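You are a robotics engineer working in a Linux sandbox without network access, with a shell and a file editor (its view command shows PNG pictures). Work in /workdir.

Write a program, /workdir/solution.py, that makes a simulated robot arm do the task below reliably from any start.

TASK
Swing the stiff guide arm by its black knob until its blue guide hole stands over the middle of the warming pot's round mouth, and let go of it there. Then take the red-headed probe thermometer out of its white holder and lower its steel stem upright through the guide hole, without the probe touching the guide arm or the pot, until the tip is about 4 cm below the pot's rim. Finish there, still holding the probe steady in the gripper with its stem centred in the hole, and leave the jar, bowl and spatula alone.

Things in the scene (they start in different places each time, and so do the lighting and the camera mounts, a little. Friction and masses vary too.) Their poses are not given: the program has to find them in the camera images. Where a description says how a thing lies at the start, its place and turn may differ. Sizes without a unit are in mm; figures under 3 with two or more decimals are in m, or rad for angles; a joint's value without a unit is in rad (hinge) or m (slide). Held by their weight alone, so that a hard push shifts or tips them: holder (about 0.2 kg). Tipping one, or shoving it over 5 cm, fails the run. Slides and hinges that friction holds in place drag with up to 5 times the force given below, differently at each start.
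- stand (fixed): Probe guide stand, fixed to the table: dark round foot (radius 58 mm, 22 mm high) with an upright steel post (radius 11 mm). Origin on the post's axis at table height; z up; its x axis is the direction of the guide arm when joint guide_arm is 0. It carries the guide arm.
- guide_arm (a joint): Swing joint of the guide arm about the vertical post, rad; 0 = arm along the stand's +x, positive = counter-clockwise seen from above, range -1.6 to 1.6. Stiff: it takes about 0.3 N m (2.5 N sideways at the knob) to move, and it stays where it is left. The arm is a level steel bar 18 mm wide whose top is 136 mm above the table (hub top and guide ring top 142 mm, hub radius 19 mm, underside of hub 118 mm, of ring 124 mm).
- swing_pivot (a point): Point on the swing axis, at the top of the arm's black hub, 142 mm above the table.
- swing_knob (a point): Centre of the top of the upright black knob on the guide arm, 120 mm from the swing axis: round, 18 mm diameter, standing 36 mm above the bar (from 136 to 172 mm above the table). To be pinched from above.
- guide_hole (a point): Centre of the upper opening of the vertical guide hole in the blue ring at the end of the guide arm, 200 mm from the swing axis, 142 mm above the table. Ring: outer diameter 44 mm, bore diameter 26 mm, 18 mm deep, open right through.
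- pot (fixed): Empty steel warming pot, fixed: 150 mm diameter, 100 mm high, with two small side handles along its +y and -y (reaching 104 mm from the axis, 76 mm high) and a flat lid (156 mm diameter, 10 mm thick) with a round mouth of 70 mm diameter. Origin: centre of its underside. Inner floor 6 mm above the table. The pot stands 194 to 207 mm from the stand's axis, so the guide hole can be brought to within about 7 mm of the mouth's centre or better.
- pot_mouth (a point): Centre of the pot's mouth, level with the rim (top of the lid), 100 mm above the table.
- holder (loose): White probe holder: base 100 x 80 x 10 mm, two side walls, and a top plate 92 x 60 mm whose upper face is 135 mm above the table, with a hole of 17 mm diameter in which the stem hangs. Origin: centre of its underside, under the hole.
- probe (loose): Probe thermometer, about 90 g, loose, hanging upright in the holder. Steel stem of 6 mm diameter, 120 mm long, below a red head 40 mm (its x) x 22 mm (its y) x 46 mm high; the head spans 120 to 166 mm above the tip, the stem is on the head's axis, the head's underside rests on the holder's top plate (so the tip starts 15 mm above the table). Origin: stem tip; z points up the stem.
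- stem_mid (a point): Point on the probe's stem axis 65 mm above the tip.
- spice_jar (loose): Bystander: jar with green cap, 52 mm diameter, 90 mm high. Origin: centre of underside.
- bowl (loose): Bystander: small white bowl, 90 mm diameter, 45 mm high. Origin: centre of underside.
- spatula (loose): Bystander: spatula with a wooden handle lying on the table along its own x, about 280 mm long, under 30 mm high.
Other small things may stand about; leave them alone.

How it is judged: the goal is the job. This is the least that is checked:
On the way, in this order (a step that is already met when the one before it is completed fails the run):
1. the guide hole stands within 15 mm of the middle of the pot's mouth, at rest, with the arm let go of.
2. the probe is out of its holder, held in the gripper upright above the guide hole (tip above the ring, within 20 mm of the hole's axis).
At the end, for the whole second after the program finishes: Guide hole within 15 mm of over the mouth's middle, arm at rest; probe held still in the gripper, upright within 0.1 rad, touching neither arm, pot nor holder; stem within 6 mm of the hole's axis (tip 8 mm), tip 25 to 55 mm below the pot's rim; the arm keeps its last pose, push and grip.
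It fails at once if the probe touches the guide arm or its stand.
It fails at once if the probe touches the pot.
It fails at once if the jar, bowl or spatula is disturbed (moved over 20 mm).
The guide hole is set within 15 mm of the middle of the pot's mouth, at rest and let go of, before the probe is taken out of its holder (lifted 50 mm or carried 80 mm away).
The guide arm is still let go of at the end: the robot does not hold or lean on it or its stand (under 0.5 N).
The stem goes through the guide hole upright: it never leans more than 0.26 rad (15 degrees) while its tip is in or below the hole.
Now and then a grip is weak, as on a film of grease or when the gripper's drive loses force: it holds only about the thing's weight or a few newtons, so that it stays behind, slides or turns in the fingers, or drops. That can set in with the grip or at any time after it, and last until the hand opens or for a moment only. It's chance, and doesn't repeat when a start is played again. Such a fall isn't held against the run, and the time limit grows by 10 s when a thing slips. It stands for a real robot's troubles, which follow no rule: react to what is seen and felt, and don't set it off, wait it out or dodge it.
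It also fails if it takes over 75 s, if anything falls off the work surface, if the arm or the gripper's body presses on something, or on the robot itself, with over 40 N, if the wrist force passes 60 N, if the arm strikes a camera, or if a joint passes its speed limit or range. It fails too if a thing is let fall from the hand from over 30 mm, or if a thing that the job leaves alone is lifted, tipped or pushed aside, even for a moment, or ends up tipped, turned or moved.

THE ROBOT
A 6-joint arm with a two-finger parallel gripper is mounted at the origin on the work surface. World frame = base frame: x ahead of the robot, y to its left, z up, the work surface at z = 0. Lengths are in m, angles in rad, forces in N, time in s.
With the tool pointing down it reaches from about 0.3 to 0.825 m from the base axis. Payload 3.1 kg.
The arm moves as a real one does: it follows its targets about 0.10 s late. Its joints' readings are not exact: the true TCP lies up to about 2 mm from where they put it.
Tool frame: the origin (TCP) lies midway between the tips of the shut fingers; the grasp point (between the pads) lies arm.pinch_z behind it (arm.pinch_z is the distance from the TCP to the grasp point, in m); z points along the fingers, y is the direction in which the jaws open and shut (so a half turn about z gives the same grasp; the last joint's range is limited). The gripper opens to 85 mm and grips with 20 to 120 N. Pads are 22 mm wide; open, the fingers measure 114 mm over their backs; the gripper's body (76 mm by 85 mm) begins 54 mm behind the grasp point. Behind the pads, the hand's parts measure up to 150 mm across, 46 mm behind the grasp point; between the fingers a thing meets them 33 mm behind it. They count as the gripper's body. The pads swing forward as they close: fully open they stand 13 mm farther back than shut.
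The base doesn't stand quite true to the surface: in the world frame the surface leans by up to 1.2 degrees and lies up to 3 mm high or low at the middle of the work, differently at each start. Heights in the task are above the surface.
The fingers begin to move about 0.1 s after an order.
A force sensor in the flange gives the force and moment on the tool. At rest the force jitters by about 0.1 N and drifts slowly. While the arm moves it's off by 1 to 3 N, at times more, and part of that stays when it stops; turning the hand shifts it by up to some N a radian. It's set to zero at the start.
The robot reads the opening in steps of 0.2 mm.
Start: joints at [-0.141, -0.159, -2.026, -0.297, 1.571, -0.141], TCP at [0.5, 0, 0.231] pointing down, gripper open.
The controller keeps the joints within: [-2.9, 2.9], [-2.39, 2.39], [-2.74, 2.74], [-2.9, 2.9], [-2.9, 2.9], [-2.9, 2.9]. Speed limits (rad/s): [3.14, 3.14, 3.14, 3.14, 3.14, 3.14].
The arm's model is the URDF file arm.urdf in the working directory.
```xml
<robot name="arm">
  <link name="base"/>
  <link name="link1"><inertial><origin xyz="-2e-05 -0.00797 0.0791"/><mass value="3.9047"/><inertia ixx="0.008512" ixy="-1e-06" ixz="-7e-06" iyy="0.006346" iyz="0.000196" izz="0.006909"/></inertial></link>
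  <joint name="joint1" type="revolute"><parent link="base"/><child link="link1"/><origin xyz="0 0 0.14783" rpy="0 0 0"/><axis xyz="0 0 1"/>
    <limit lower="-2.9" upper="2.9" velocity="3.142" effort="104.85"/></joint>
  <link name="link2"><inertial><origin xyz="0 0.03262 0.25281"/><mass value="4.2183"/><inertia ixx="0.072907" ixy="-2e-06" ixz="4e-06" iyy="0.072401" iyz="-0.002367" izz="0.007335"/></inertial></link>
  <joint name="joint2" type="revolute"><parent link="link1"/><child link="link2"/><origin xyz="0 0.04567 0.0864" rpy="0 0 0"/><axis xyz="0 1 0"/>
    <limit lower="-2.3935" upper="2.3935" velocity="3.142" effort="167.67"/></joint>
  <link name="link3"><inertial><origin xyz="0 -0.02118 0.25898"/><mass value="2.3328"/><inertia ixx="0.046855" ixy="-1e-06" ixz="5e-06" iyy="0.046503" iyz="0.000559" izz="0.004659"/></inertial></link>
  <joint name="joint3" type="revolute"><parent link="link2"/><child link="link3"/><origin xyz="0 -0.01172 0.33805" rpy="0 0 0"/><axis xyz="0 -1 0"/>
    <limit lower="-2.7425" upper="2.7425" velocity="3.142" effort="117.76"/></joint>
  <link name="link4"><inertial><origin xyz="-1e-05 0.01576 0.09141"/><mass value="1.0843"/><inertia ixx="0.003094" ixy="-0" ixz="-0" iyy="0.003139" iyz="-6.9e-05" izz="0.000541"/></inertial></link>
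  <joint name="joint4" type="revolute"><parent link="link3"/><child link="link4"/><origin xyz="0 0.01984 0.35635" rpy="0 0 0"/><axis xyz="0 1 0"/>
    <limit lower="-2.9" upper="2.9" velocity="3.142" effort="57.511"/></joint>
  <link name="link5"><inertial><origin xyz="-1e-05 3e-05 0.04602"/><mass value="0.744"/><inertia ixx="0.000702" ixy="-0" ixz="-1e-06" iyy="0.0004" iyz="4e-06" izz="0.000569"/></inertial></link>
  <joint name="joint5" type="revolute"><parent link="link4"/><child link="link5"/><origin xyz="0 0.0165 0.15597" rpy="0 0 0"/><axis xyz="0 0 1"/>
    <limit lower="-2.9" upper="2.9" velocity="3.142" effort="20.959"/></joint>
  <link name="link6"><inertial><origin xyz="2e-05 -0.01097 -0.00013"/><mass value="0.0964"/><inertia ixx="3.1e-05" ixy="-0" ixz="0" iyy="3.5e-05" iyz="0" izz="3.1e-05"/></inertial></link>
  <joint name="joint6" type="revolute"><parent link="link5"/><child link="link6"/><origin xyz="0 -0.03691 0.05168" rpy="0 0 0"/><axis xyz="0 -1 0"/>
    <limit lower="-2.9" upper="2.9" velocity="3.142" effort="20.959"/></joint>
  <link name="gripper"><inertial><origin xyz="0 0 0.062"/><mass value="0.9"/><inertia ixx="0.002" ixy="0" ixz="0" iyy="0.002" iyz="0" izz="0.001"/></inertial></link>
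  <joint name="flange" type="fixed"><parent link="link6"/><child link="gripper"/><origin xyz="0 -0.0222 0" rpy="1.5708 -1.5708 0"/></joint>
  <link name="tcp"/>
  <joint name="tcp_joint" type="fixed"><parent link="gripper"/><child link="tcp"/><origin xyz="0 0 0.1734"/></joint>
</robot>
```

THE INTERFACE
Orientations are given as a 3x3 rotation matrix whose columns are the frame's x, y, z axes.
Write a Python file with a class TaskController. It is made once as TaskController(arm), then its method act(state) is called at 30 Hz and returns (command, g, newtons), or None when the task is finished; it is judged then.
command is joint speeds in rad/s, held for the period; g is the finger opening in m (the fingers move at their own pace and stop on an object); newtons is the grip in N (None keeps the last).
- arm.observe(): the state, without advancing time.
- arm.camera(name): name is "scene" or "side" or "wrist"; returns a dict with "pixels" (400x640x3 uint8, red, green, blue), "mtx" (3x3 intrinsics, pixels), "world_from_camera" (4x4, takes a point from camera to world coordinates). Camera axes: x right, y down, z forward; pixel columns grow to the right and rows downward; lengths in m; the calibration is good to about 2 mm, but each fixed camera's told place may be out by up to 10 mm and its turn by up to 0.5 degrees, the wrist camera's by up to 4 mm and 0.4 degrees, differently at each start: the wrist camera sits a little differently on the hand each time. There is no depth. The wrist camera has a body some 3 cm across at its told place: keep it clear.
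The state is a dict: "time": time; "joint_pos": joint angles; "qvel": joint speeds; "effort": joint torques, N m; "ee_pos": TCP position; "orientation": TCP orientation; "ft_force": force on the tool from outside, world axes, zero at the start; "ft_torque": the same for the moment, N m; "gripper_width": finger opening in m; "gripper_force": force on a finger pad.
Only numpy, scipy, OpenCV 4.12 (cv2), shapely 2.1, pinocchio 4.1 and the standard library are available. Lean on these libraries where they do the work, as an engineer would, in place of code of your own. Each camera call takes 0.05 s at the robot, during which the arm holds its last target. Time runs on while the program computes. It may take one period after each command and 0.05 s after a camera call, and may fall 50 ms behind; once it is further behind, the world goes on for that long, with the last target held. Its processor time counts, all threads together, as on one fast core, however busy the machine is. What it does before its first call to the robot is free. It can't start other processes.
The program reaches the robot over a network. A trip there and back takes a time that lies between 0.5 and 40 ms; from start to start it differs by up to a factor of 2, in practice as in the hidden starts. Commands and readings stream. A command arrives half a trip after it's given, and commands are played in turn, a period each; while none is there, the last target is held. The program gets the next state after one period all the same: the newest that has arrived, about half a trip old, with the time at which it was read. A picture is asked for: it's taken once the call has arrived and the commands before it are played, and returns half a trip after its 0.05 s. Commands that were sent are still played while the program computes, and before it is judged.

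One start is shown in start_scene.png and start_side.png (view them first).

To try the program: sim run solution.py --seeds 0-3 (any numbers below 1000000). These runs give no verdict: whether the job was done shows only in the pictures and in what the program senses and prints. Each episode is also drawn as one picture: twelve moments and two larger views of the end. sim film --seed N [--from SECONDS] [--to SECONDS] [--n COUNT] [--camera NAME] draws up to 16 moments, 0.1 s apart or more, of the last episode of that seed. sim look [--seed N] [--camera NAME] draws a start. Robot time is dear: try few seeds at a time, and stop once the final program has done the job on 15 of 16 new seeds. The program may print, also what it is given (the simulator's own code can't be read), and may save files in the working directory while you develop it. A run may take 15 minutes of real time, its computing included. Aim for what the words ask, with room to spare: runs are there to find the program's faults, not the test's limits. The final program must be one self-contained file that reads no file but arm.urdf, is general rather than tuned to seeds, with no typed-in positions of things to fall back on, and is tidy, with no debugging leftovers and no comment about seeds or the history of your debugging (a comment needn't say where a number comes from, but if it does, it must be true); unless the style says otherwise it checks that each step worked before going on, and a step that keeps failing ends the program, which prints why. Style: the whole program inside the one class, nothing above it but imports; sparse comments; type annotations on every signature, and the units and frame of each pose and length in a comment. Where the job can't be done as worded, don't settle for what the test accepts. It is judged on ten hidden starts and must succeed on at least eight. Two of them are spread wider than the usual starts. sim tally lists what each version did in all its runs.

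View /workdir/start_scene.png

View /workdir/start_side.png

```bash
cd /workdir; ls -la; sim --help; nproc; python3 -c "import matplotlib; print(1)"
```

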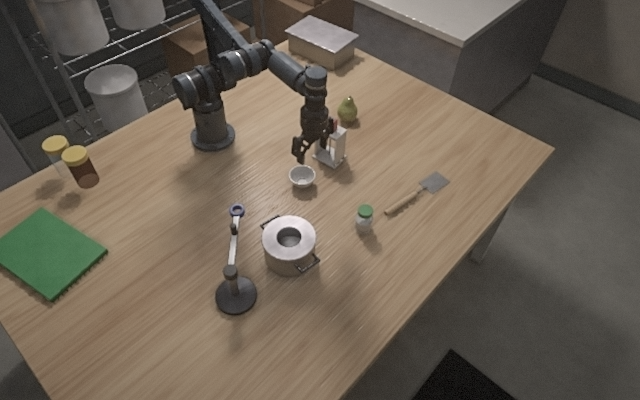

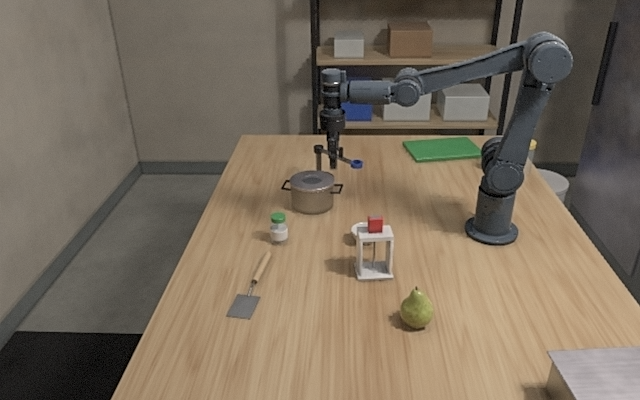

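```text
total 684
drwxr-xr-x  3 agent agent   4096 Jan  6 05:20 .
drwxr-xr-x 23 root  root    4096 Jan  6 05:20 ..
-rw-r--r--  1 agent agent   3044 Jan  1  1970 arm.urdf
drwxr-xr-x  2 agent agent   4096 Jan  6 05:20 pics
-rw-r--r--  1 agent agent 341645 Jan  1  1970 start_scene.png
-rw-r--r--  1 agent agent 338186 Jan  1  1970 start_side.png
usage: sim [-h] {run,look,film,tally} ...

positional arguments:
  {run,look,film,tally}

options:
  -h, --help            show this help message and exit
4
Traceback (most recent call last):
  File "<string>", line 1, in <module>
    import matplotlib; print(1)
    ^^^^^^^^^^^^^^^^^
ModuleNotFoundError: No module named 'matplotlib'
```

```bash
cd /workdir; sim run --help; sim look --help; sim film --help; sim tally --help; ls pics; for s in 1 2 3 4 5 6; do sim look --seed $s; done; sim look --seed 1 --camera wrist; ls pics
```

```text
usage: sim run [-h] [--seeds SEEDS] [--film] program

positional arguments:
  program

options:
  -h, --help     show this help message and exit
  --seeds SEEDS
  --film
usage: sim look [-h] [--seed SEED] [--camera CAMERA]

options:
  -h, --help       show this help message and exit
  --seed SEED
  --camera CAMERA
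usage: sim film [-h] [--seed SEED] [--from START] [--to STOP] [--n N]
                [--camera CAMERA]

options:
  -h, --help       show this help message and exit
  --seed SEED
  --from START
  --to STOP
  --n N
  --camera CAMERA
usage: sim tally [-h] [program]

positional arguments:
  program

options:
  -h, --help  show this help message and exit
picture: /workdir/pics/look_1.png
picture: /workdir/pics/look_2.png
picture: /workdir/pics/look_3.png
picture: /workdir/pics/look_4.png
picture: /workdir/pics/look_5.png
picture: /workdir/pics/look_6.png
picture: /workdir/pics/look_7.png
look_1.png
look_2.png
look_3.png
look_4.png
look_5.png
look_6.png
look_7.png
```

View /workdir/pics/look_1.png

View /workdir/pics/look_7.png

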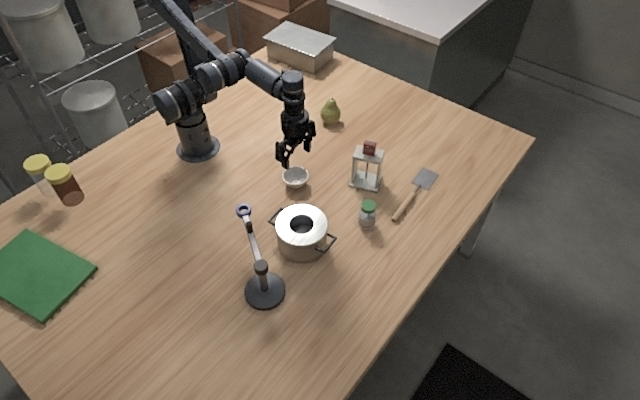

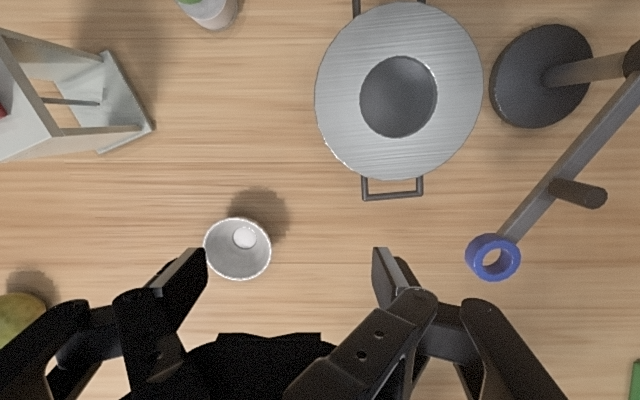

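```bash
cd /workdir; mkdir -p d; for s in $(seq 0 11); do for c in scene side wrist; do p=$(sim look --seed $s --camera $c | awk '{print $2}'); mv $p d/look_${s}_$c.png; done; done
python3 -c "
import cv2,numpy as np
for c in ['scene','side','wrist']:
    im=[cv2.imread(f'd/look_{s}_{c}.png') for s in range(12)]
    cv2.imwrite(f'd/m_{c}.png',np.vstack([np.hstack(im[i*3:i*3+3]) for i in range(4)]))
"
```

View /workdir/d/m_scene.png

View /workdir/d/m_side.png

View /workdir/d/m_wrist.png

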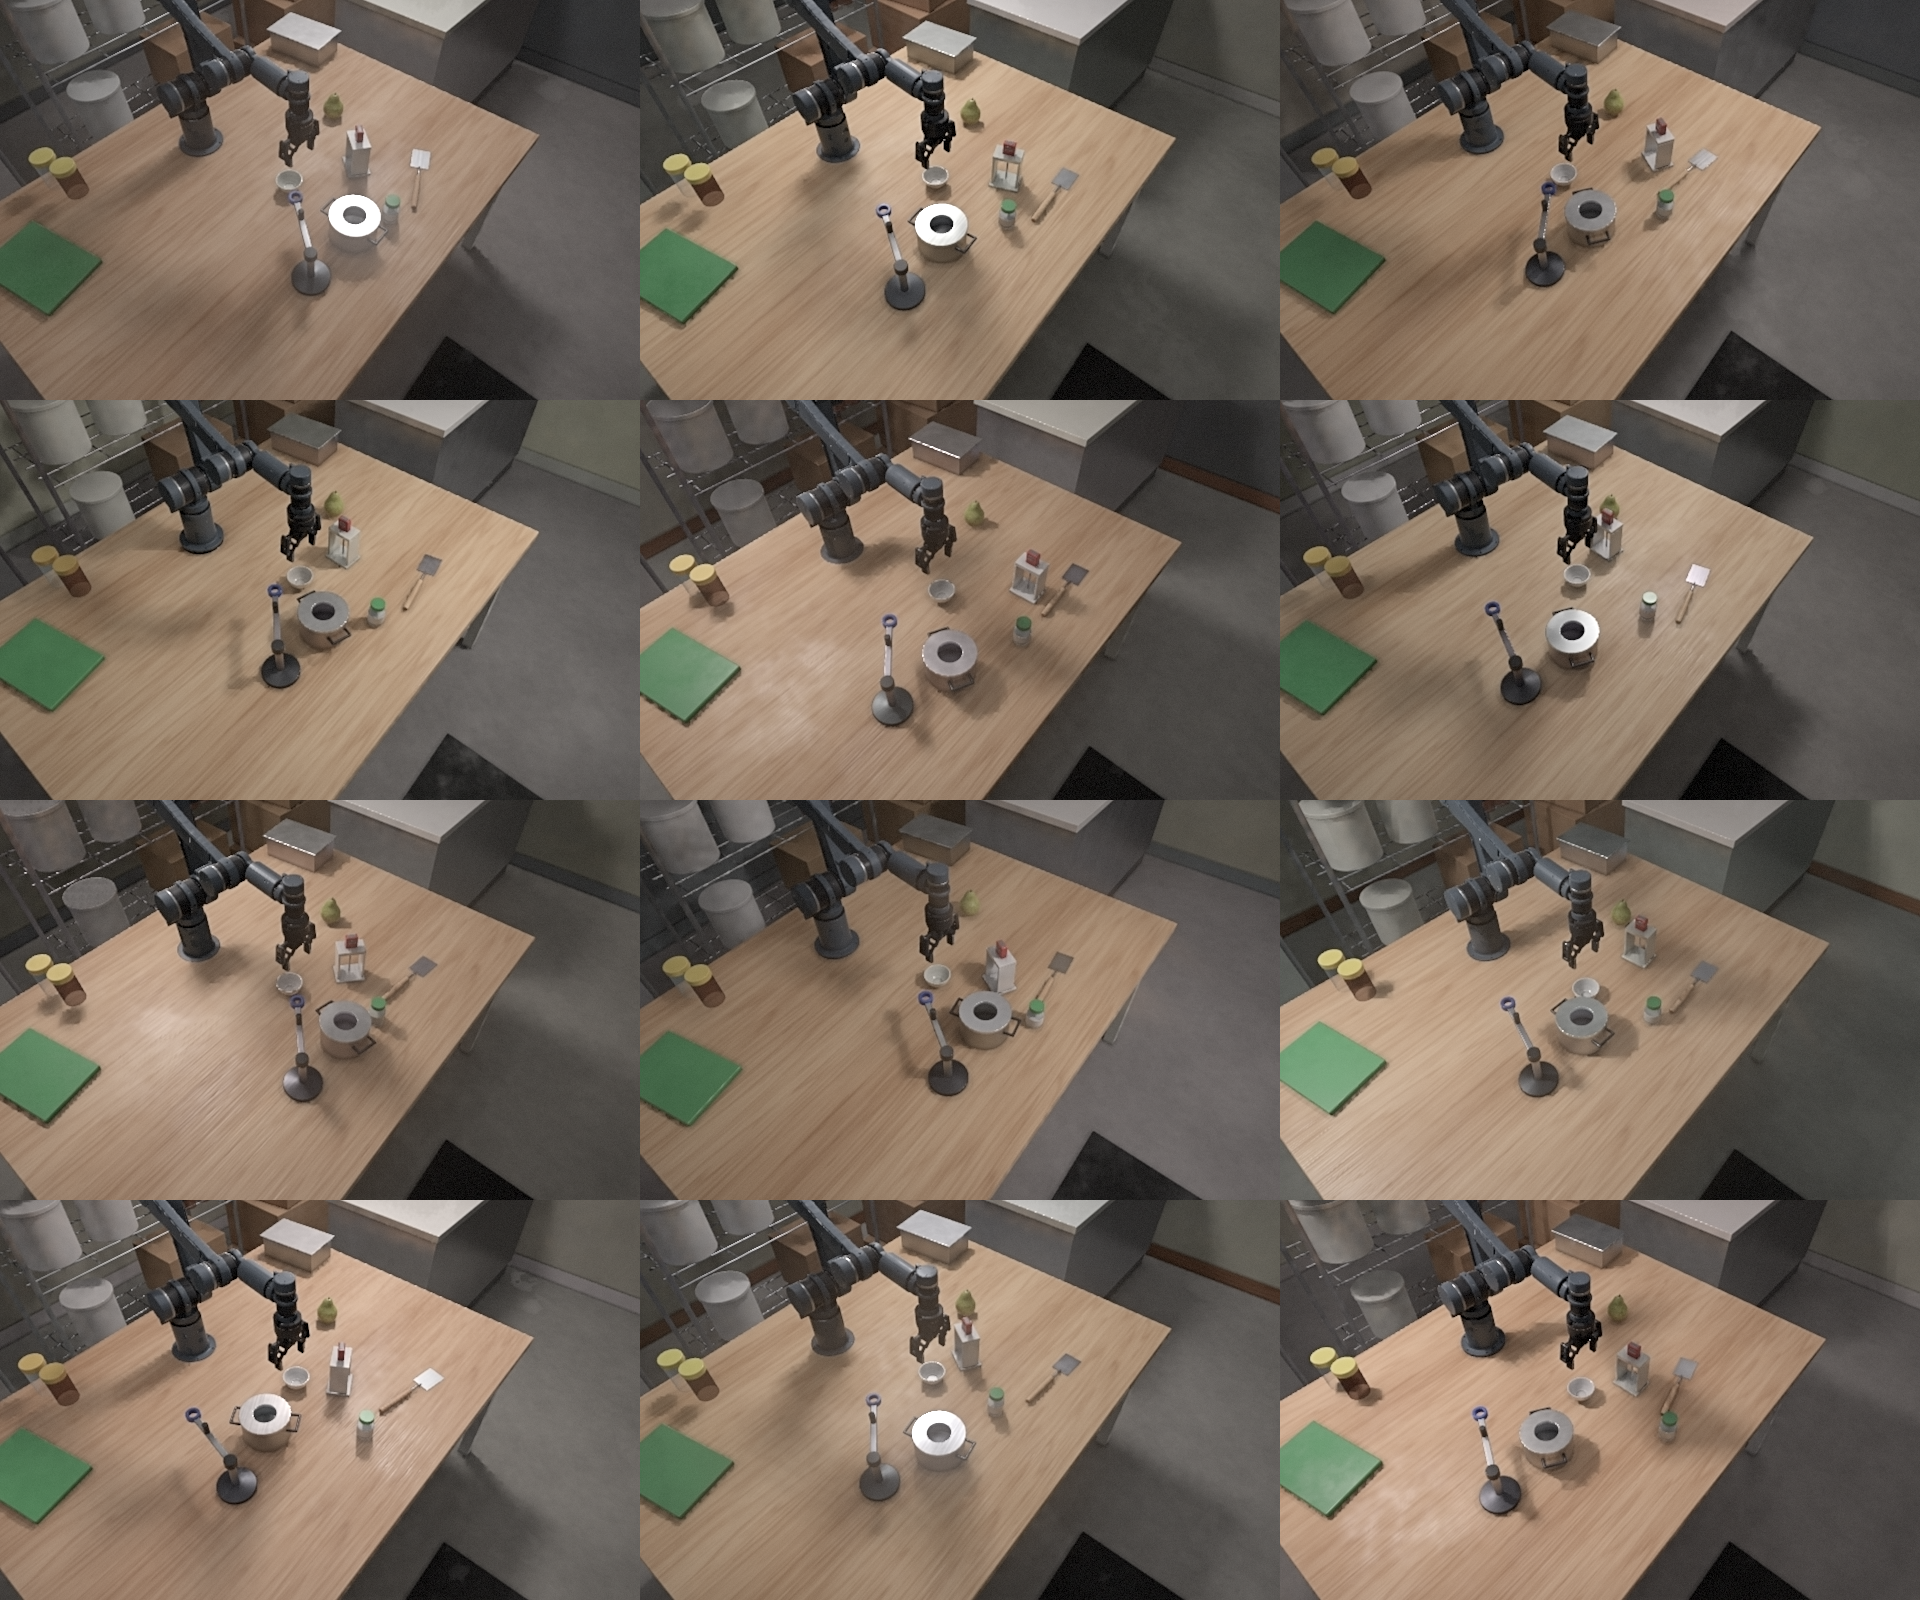

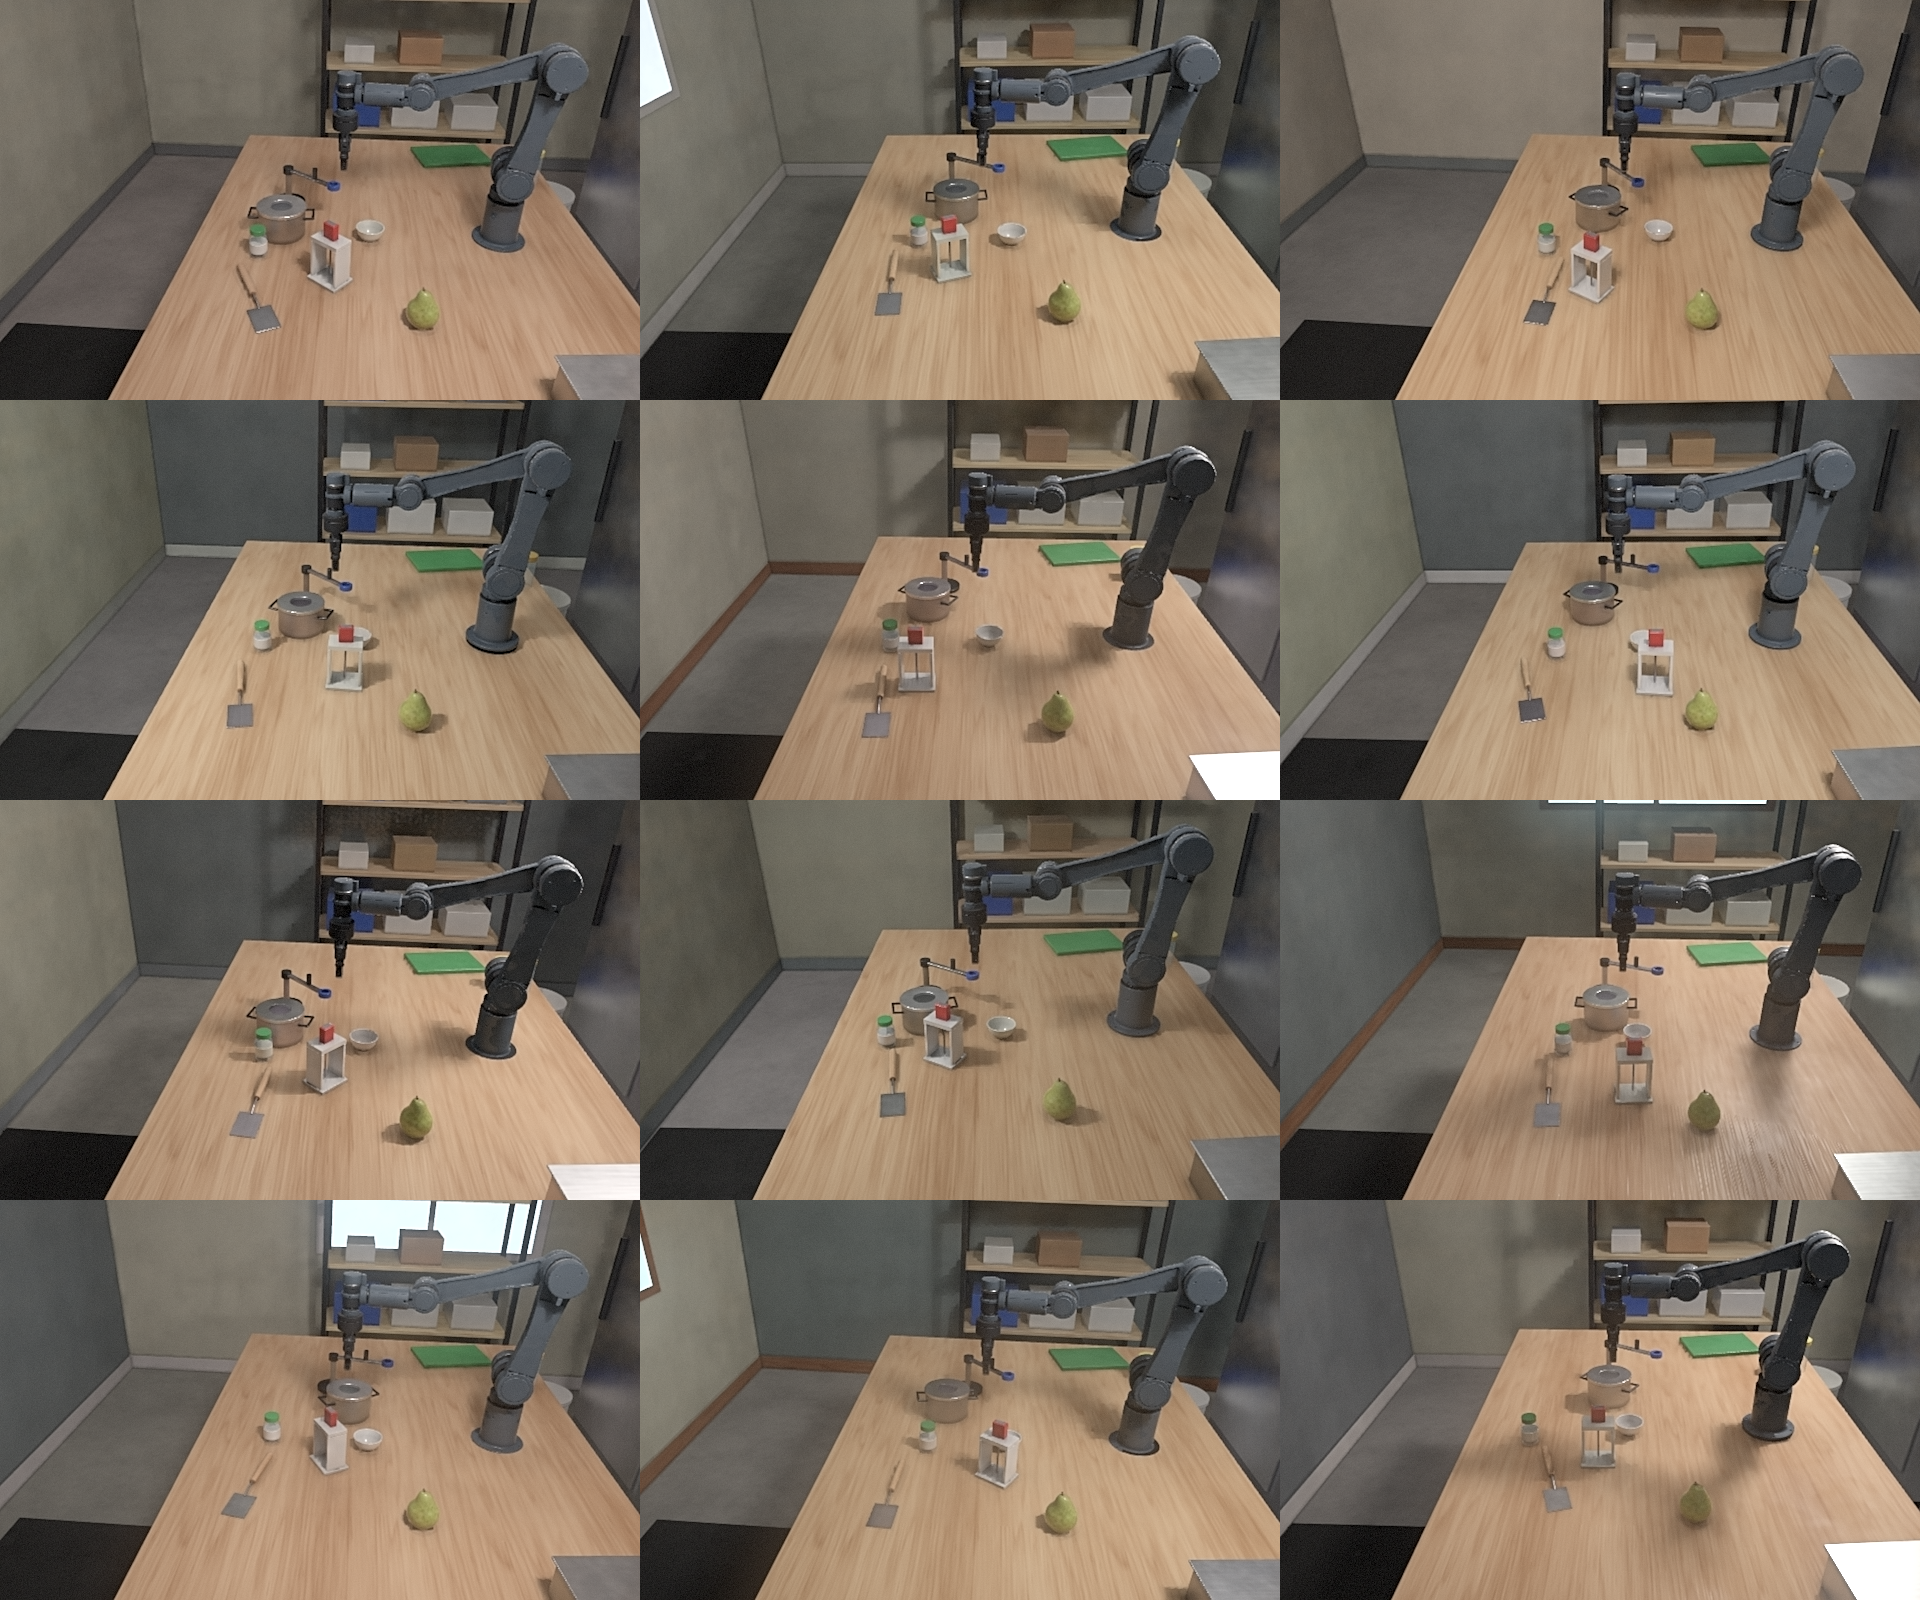

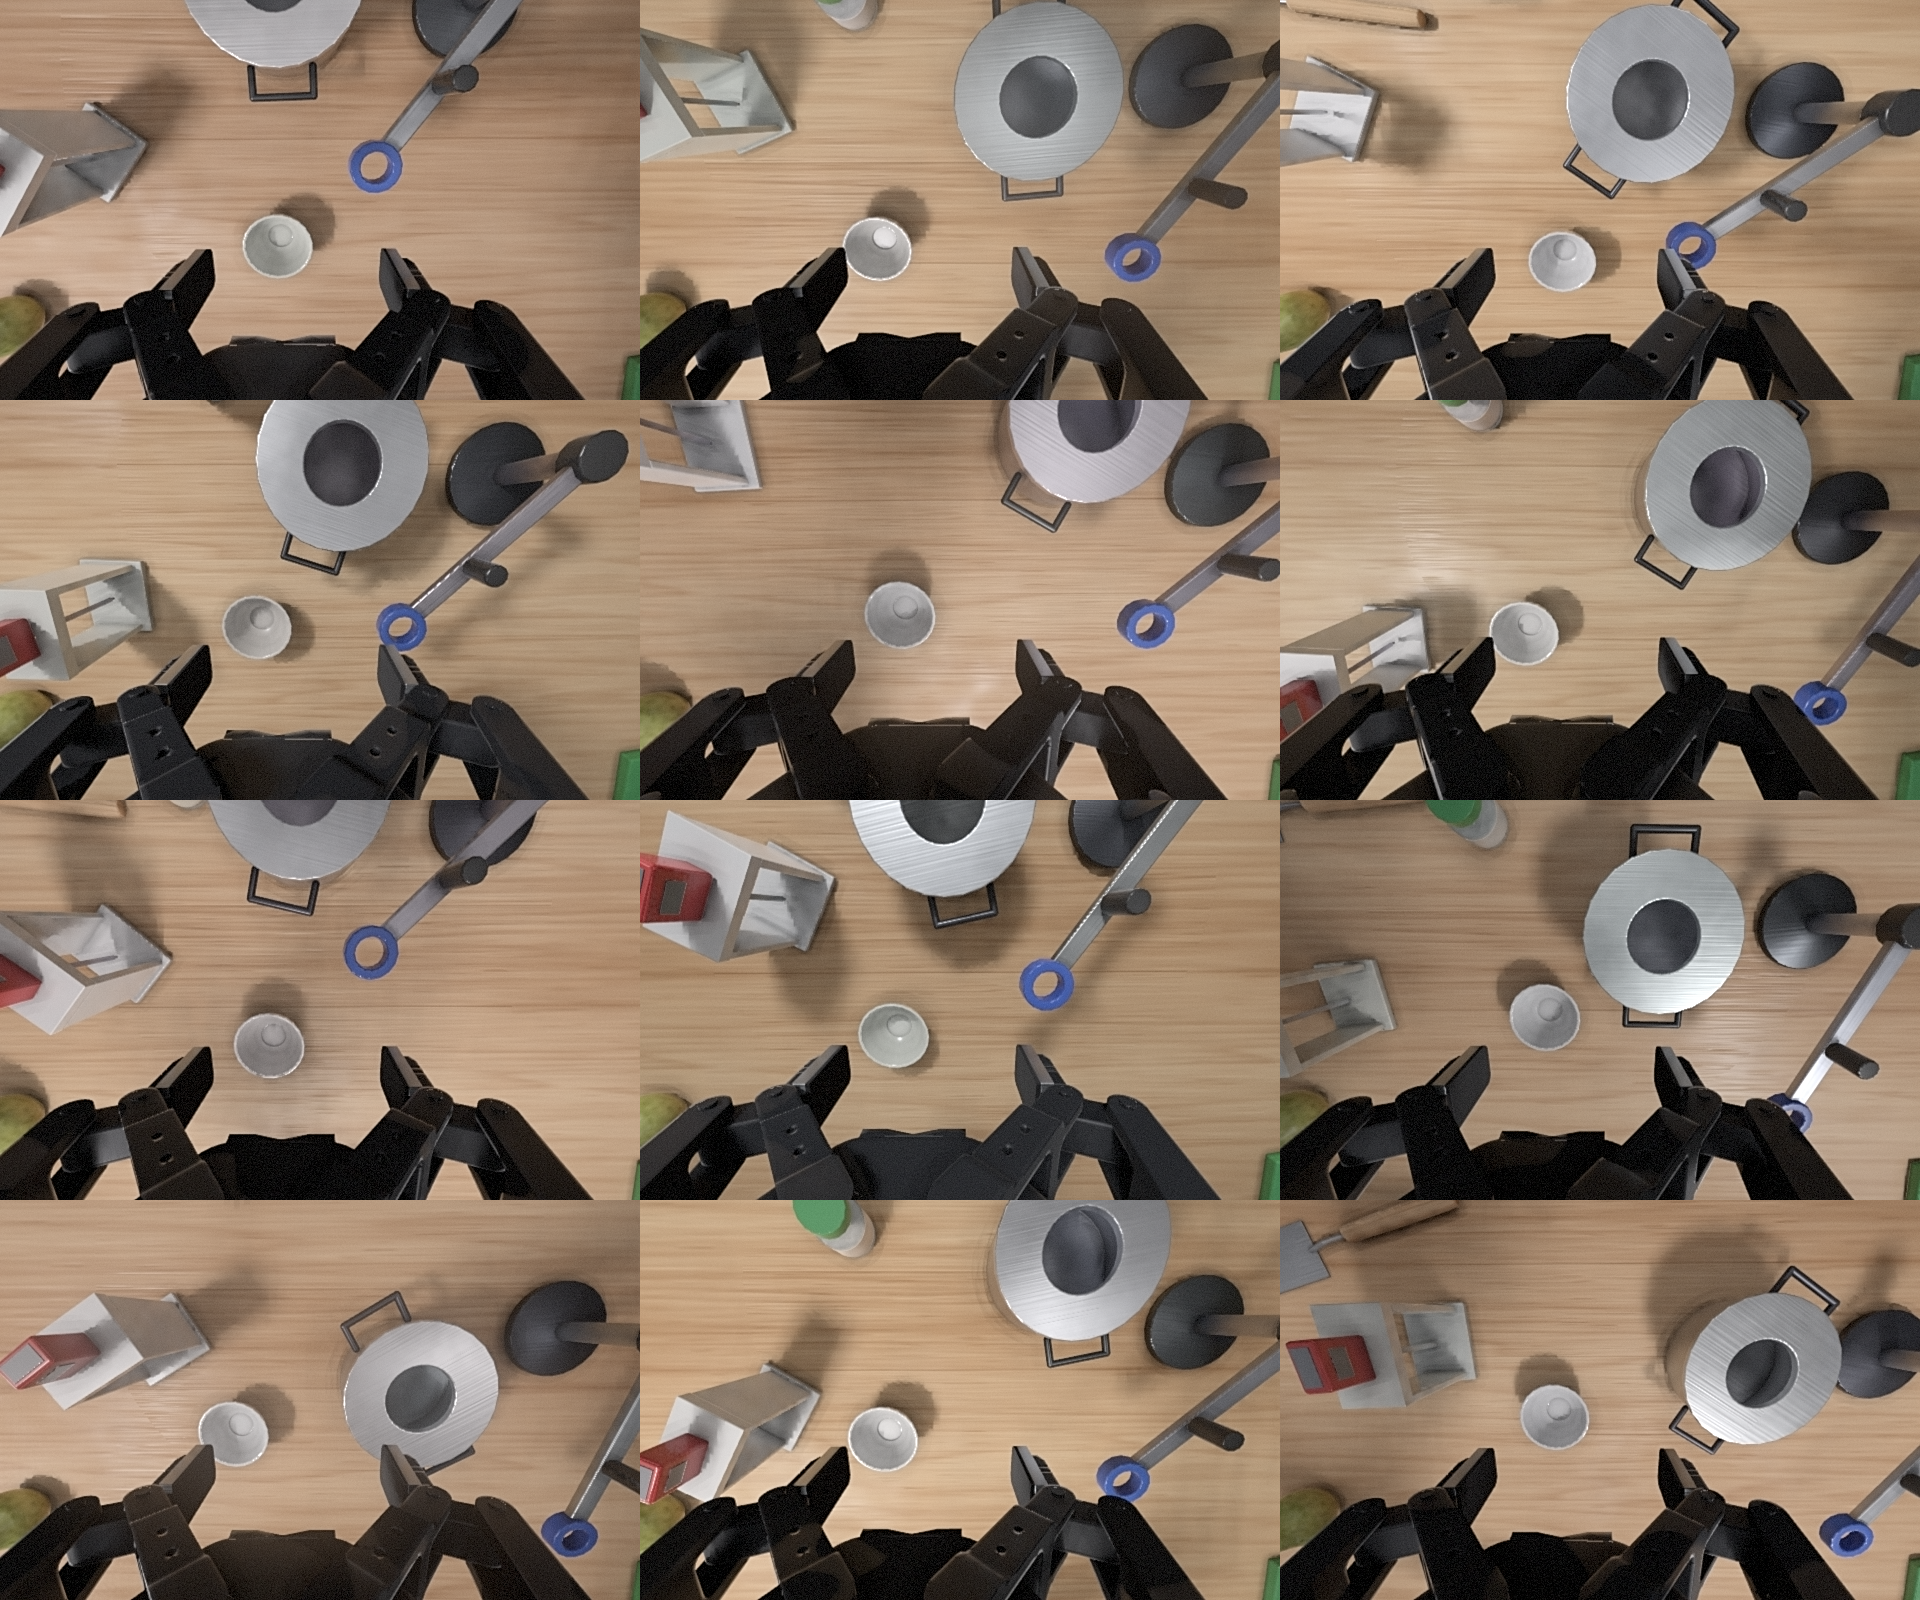

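```bash
cd /workdir; cat > probe0.py <<'E'
import numpy as np, pickle
np.set_printoptions(precision=4,suppress=True,linewidth=150)
class TaskController:
    def __init__(s,arm):
        s.arm=arm; s.k=0
    def act(s,st):
        if s.k==0:
            print(s.arm.pinch_z,[a for a in dir(s.arm) if a[0]!='_'],st)
            T=np.eye(4);T[:3,:3]=st['orientation'];T[:3,3]=st['ee_pos']
            for n in ['scene','side','wrist']:
                c=s.arm.camera(n);print(n,c.keys(),c['mtx'],c['world_from_camera'],sep='\n')
            print(np.linalg.inv(T)@c['world_from_camera'])
        s.k+=1
        print(s.k,round(st['time'],3),st['joint_pos'],st['gripper_width'],st['gripper_force'],st['ft_force'])
        if s.k>40: return None
        v=np.zeros(6)
        if s.k<=15: v[1]=-0.2;v[5]=.6
        return v,0.0,40
E
sim run probe0.py --seeds 0
```

```text
seed 0: ran (2.81 s)
  peaks (forces smoothed over 0.04 s; joint_speed as a share of its limit): {'wrist_N': 1.17, 'joint_speed': 0.19}
  printed:
    0.0187 ['PlanningError', 'camera', 'observe', 'pinch_z'] {'time': 0.0, 'joint_pos': array([-0.1384, -0.1585, -2.0329, -0.2894,  1.5737, -0.141 ]), 'qvel': array([ 0.0015, -0.0016, -0.0027, -0.0013, -0.0017, -0.0003]), 'effort': array([ -0.16  , -23.4023,  18.2504,  -4.4542,  -0.0154,   0.0071]), 'ee_pos': array([0.4961, 0.0026, 0.2261]), 'orientation': array([[ 0.9999,  0.0026, -0.0137],
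           [ 0.0026, -1.    ,  0.0048],
           [-0.0136, -0.0049, -0.9999]]), 'ft_force': array([0., 0., 0.]), 'ft_torque': array([-0.    , -0.0005,  0.0003]), 'gripper_force': 0.0, 'gripper_width': 0.08547}
    scene
    dict_keys(['pixels', 'mtx', 'world_from_camera'])
    [[452.6686   0.     317.8761]
     [  0.     452.6686 194.8956]
     [  0.       0.       1.    ]]
    [[ 0.7695  0.4891 -0.4106  1.1234]
     [ 0.6386 -0.5814  0.5042 -0.6851]
     [ 0.008  -0.6502 -0.7597  1.176 ]
     [ 0.      0.      0.      1.    ]]
    side
    dict_keys(['pixels', 'mtx', 'world_from_camera'])
    [[525.8733   0.     317.9857]
     [  0.     525.8733 195.1338]
     [  0.       0.       1.    ]]
    [[-0.9973 -0.0513  0.0535  0.4826]
     [-0.0712  0.4629 -0.8835  1.4535]
     [ 0.0205 -0.8849 -0.4653  0.8816]
     [ 0.      0.      0.      1.    ]]
    wrist
    dict_keys(['pixels', 'mtx', 'world_from_camera'])
    [[277.4087   0.     316.3629]
     [  0.     277.4087 197.2708]
     [  0.       0.       1.    ]]
    [[ 0.0036 -0.9567 -0.2911  0.5702]
     [-1.     -0.0048  0.0033 -0.0108]
     [-0.0046  0.2911 -0.9567  0.3672]
     [ 0.      0.      0.      1.    ]]
    [[ 0.001  -0.9606 -0.278   0.0721]
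     [ 1.      0.0009  0.0006  0.0128]
     [-0.0003 -0.278   0.9606 -0.1422]
     [ 0.      0.      0.      1.    ]]
    1 0.0 [-0.1384 -0.1585 -2.0329 -0.2894  1.5737 -0.141 ] 0.08547 0.0 [0. 0. 0.]
    2 0.2 [-0.1384 -0.1586 -2.0329 -0.2894  1.5737 -0.141 ] 0.08547 0.0 [-0.3487 -0.0899 -0.361 ]
    3 0.233 [-0.1384 -0.1591 -2.0331 -0.2893  1.5737 -0.1393] 0.08547 0.0 [-0.0504 -0.105  -1.0958]
    4 0.267 [-0.1385 -0.1617 -2.0334 -0.2891  1.5737 -0.1288] 0.08547 0.0 [ 0.2167 -0.566  -2.0991]
    5 0.3 [-0.1384 -0.1667 -2.033  -0.2894  1.5737 -0.1141] 0.082995 0.0 [-0.2099 -0.1712 -0.3768]
    6 0.333 [-0.1384 -0.1731 -2.0329 -0.2895  1.5737 -0.097 ] 0.078705 0.0 [-0.3642  0.1904 -0.0064]
    7 0.367 [-0.1384 -0.1796 -2.033  -0.2894  1.5737 -0.0784] 0.074415 0.0 [-0.2389  1.0306 -0.0609]
    8 0.4 [-0.1384 -0.1862 -2.033  -0.2894  1.5737 -0.0592] 0.069795 0.0 [-0.1066 -0.0919  0.0797]
    9 0.433 [-0.1384 -0.1929 -2.0329 -0.2894  1.5737 -0.0396] 0.06501 0.0 [ 0.3491 -0.5492 -0.1517]
    10 0.467 [-0.1384 -0.1997 -2.0329 -0.2894  1.5737 -0.0198] 0.060225 0.0 [ 0.3503 -0.0545 -0.7785]
    11 0.5 [-0.1384 -0.2065 -2.033  -0.2894  1.5737  0.0001] 0.055275 0.0 [ 0.8956 -0.2815 -0.193 ]
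    12 0.533 [-0.1384 -0.2132 -2.033  -0.2894  1.5737  0.0201] 0.050325 0.0 [ 0.8084  0.5997 -1.7048]
    13 0.567 [-0.1384 -0.2199 -2.033  -0.2894  1.5737  0.04  ] 0.04521 0.0 [ 1.2037  0.397  -1.8847]
    14 0.6 [-0.1384 -0.2267 -2.033  -0.2894  1.5737  0.06  ] 0.040095 0.0 [ 0.7247 -0.6822 -0.493 ]
    15 0.633 [-0.1384 -0.2334 -2.033  -0.2894  1.5737  0.08  ] 0.034815 0.0 [ 1.0786  0.3116 -0.9081]
    16 0.667 [-0.1384 -0.2401 -2.033  -0.2894  1.5737  0.1   ] 0.029535 0.0 [1.2325 0.0889 0.053 ]
    17 0.7 [-0.1384 -0.2468 -2.033  -0.2894  1.5737  0.12  ] 0.024255 0.0 [ 0.6757 -0.5503 -0.3871]
    18 0.733 [-0.1383 -0.253  -2.0328 -0.2895  1.5737  0.1362] 0.01881 0.0 [ 0.8766 -0.731  -0.0223]
    19 0.767 [-0.138  -0.2571 -2.0325 -0.2897  1.5737  0.146 ] 0.01353 0.0 [ 0.629  -0.7795  2.0243]
    20 0.8 [-0.1374 -0.2588 -2.0329 -0.2895  1.5737  0.1516] 0.008415 0.0 [ 1.0809 -0.1479  0.4549]
    21 0.833 [-0.1366 -0.259  -2.0331 -0.2894  1.5737  0.1547] 0.0033 0.0 [ 1.5109 -0.5021  0.1098]
    22 0.867 [-0.1362 -0.259  -2.0331 -0.2897  1.5739  0.1563] 0.00033 0.0 [ 1.8296 -0.3712 -0.4877]
    23 0.9 [-0.1365 -0.259  -2.033  -0.2909  1.5742  0.1572] 0.0 0.0 [ 1.8333 -1.116   0.0673]
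    24 0.933 [-0.1365 -0.2591 -2.033  -0.2919  1.5737  0.1578] 0.0 0.0 [ 1.8083 -0.8392 -0.5908]
    25 0.967 [-0.1366 -0.2589 -2.0328 -0.2923  1.5734  0.1581] 0.0 0.0 [ 1.6603 -0.6667 -0.5953]
    26 1.0 [-0.1371 -0.259  -2.0321 -0.2929  1.573   0.1583] 0.0 0.0 [ 2.1084 -0.4853 -0.8638]
    27 1.033 [-0.1376 -0.259  -2.0312 -0.2936  1.5726  0.1584] 0.0 0.0 [ 2.2342 -0.1553  0.3384]
    28 1.067 [-0.138  -0.259  -2.0303 -0.2942  1.5724  0.1585] 0.0 0.0 [1.9091 0.0393 0.0812]
    29 1.1 [-0.1385 -0.259  -2.0296 -0.2946  1.5722  0.1586] 0.0 0.0 [ 1.886  -0.5731 -0.2339]
    30 1.133 [-0.1389 -0.259  -2.0291 -0.2948  1.572   0.1586] 0.0 0.0 [ 2.1193 -0.1818 -0.3811]
    31 1.167 [-0.1393 -0.259  -2.0286 -0.2951  1.5719  0.1587] 0.0 0.0 [ 1.9039 -0.3422 -0.5425]
    32 1.2 [-0.1396 -0.259  -2.0283 -0.2953  1.5717  0.1587] 0.0 0.0 [ 2.2666 -0.0056 -0.5105]
    33 1.233 [-0.1399 -0.259  -2.0279 -0.2955  1.5716  0.1588] 0.0 0.0 [ 1.9434 -0.6437 -0.5707]
    34 1.267 [-0.1401 -0.259  -2.0276 -0.2957  1.5715  0.1588] 0.0 0.0 [ 2.1908 -0.3487 -0.4091]
    35 1.3 [-0.1403 -0.259  -2.0274 -0.2958  1.5714  0.1588] 0.0 0.0 [ 1.844  -0.7328  0.0236]
    36 1.333 [-0.1405 -0.259  -2.0272 -0.296   1.5713  0.1588] 0.0 0.0 [ 1.606  -0.3723  0.0104]
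    37 1.367 [-0.1406 -0.259  -2.0271 -0.2961  1.5712  0.1589] 0.0 0.0 [1.5455 0.132  0.0896]
    38 1.4 [-0.1408 -0.259  -2.0269 -0.2962  1.5712  0.1589] 0.0 0.0 [ 1.986  -0.1424 -0.3487]
    39 1.433 [-0.1408 -0.259  -2.0268 -0.2963  1.5712  0.1589] 0.0 0.0 [ 1.8916 -0.6788  0.0084]
    40 1.467 [-0.1409 -0.259  -2.0267 -0.2963  1.5711  0.1589] 0.0 0.0 [ 1.9273 -0.2095  0.0016]
    41 1.5 [-0.141  -0.259  -2.0266 -0.2964  1.5711  0.1589] 0.0 0.0 [ 1.7552 -0.2604 -0.206 ]
seed 0 drawn, picture: /workdir/pics/film_1_0.png
1 run
```

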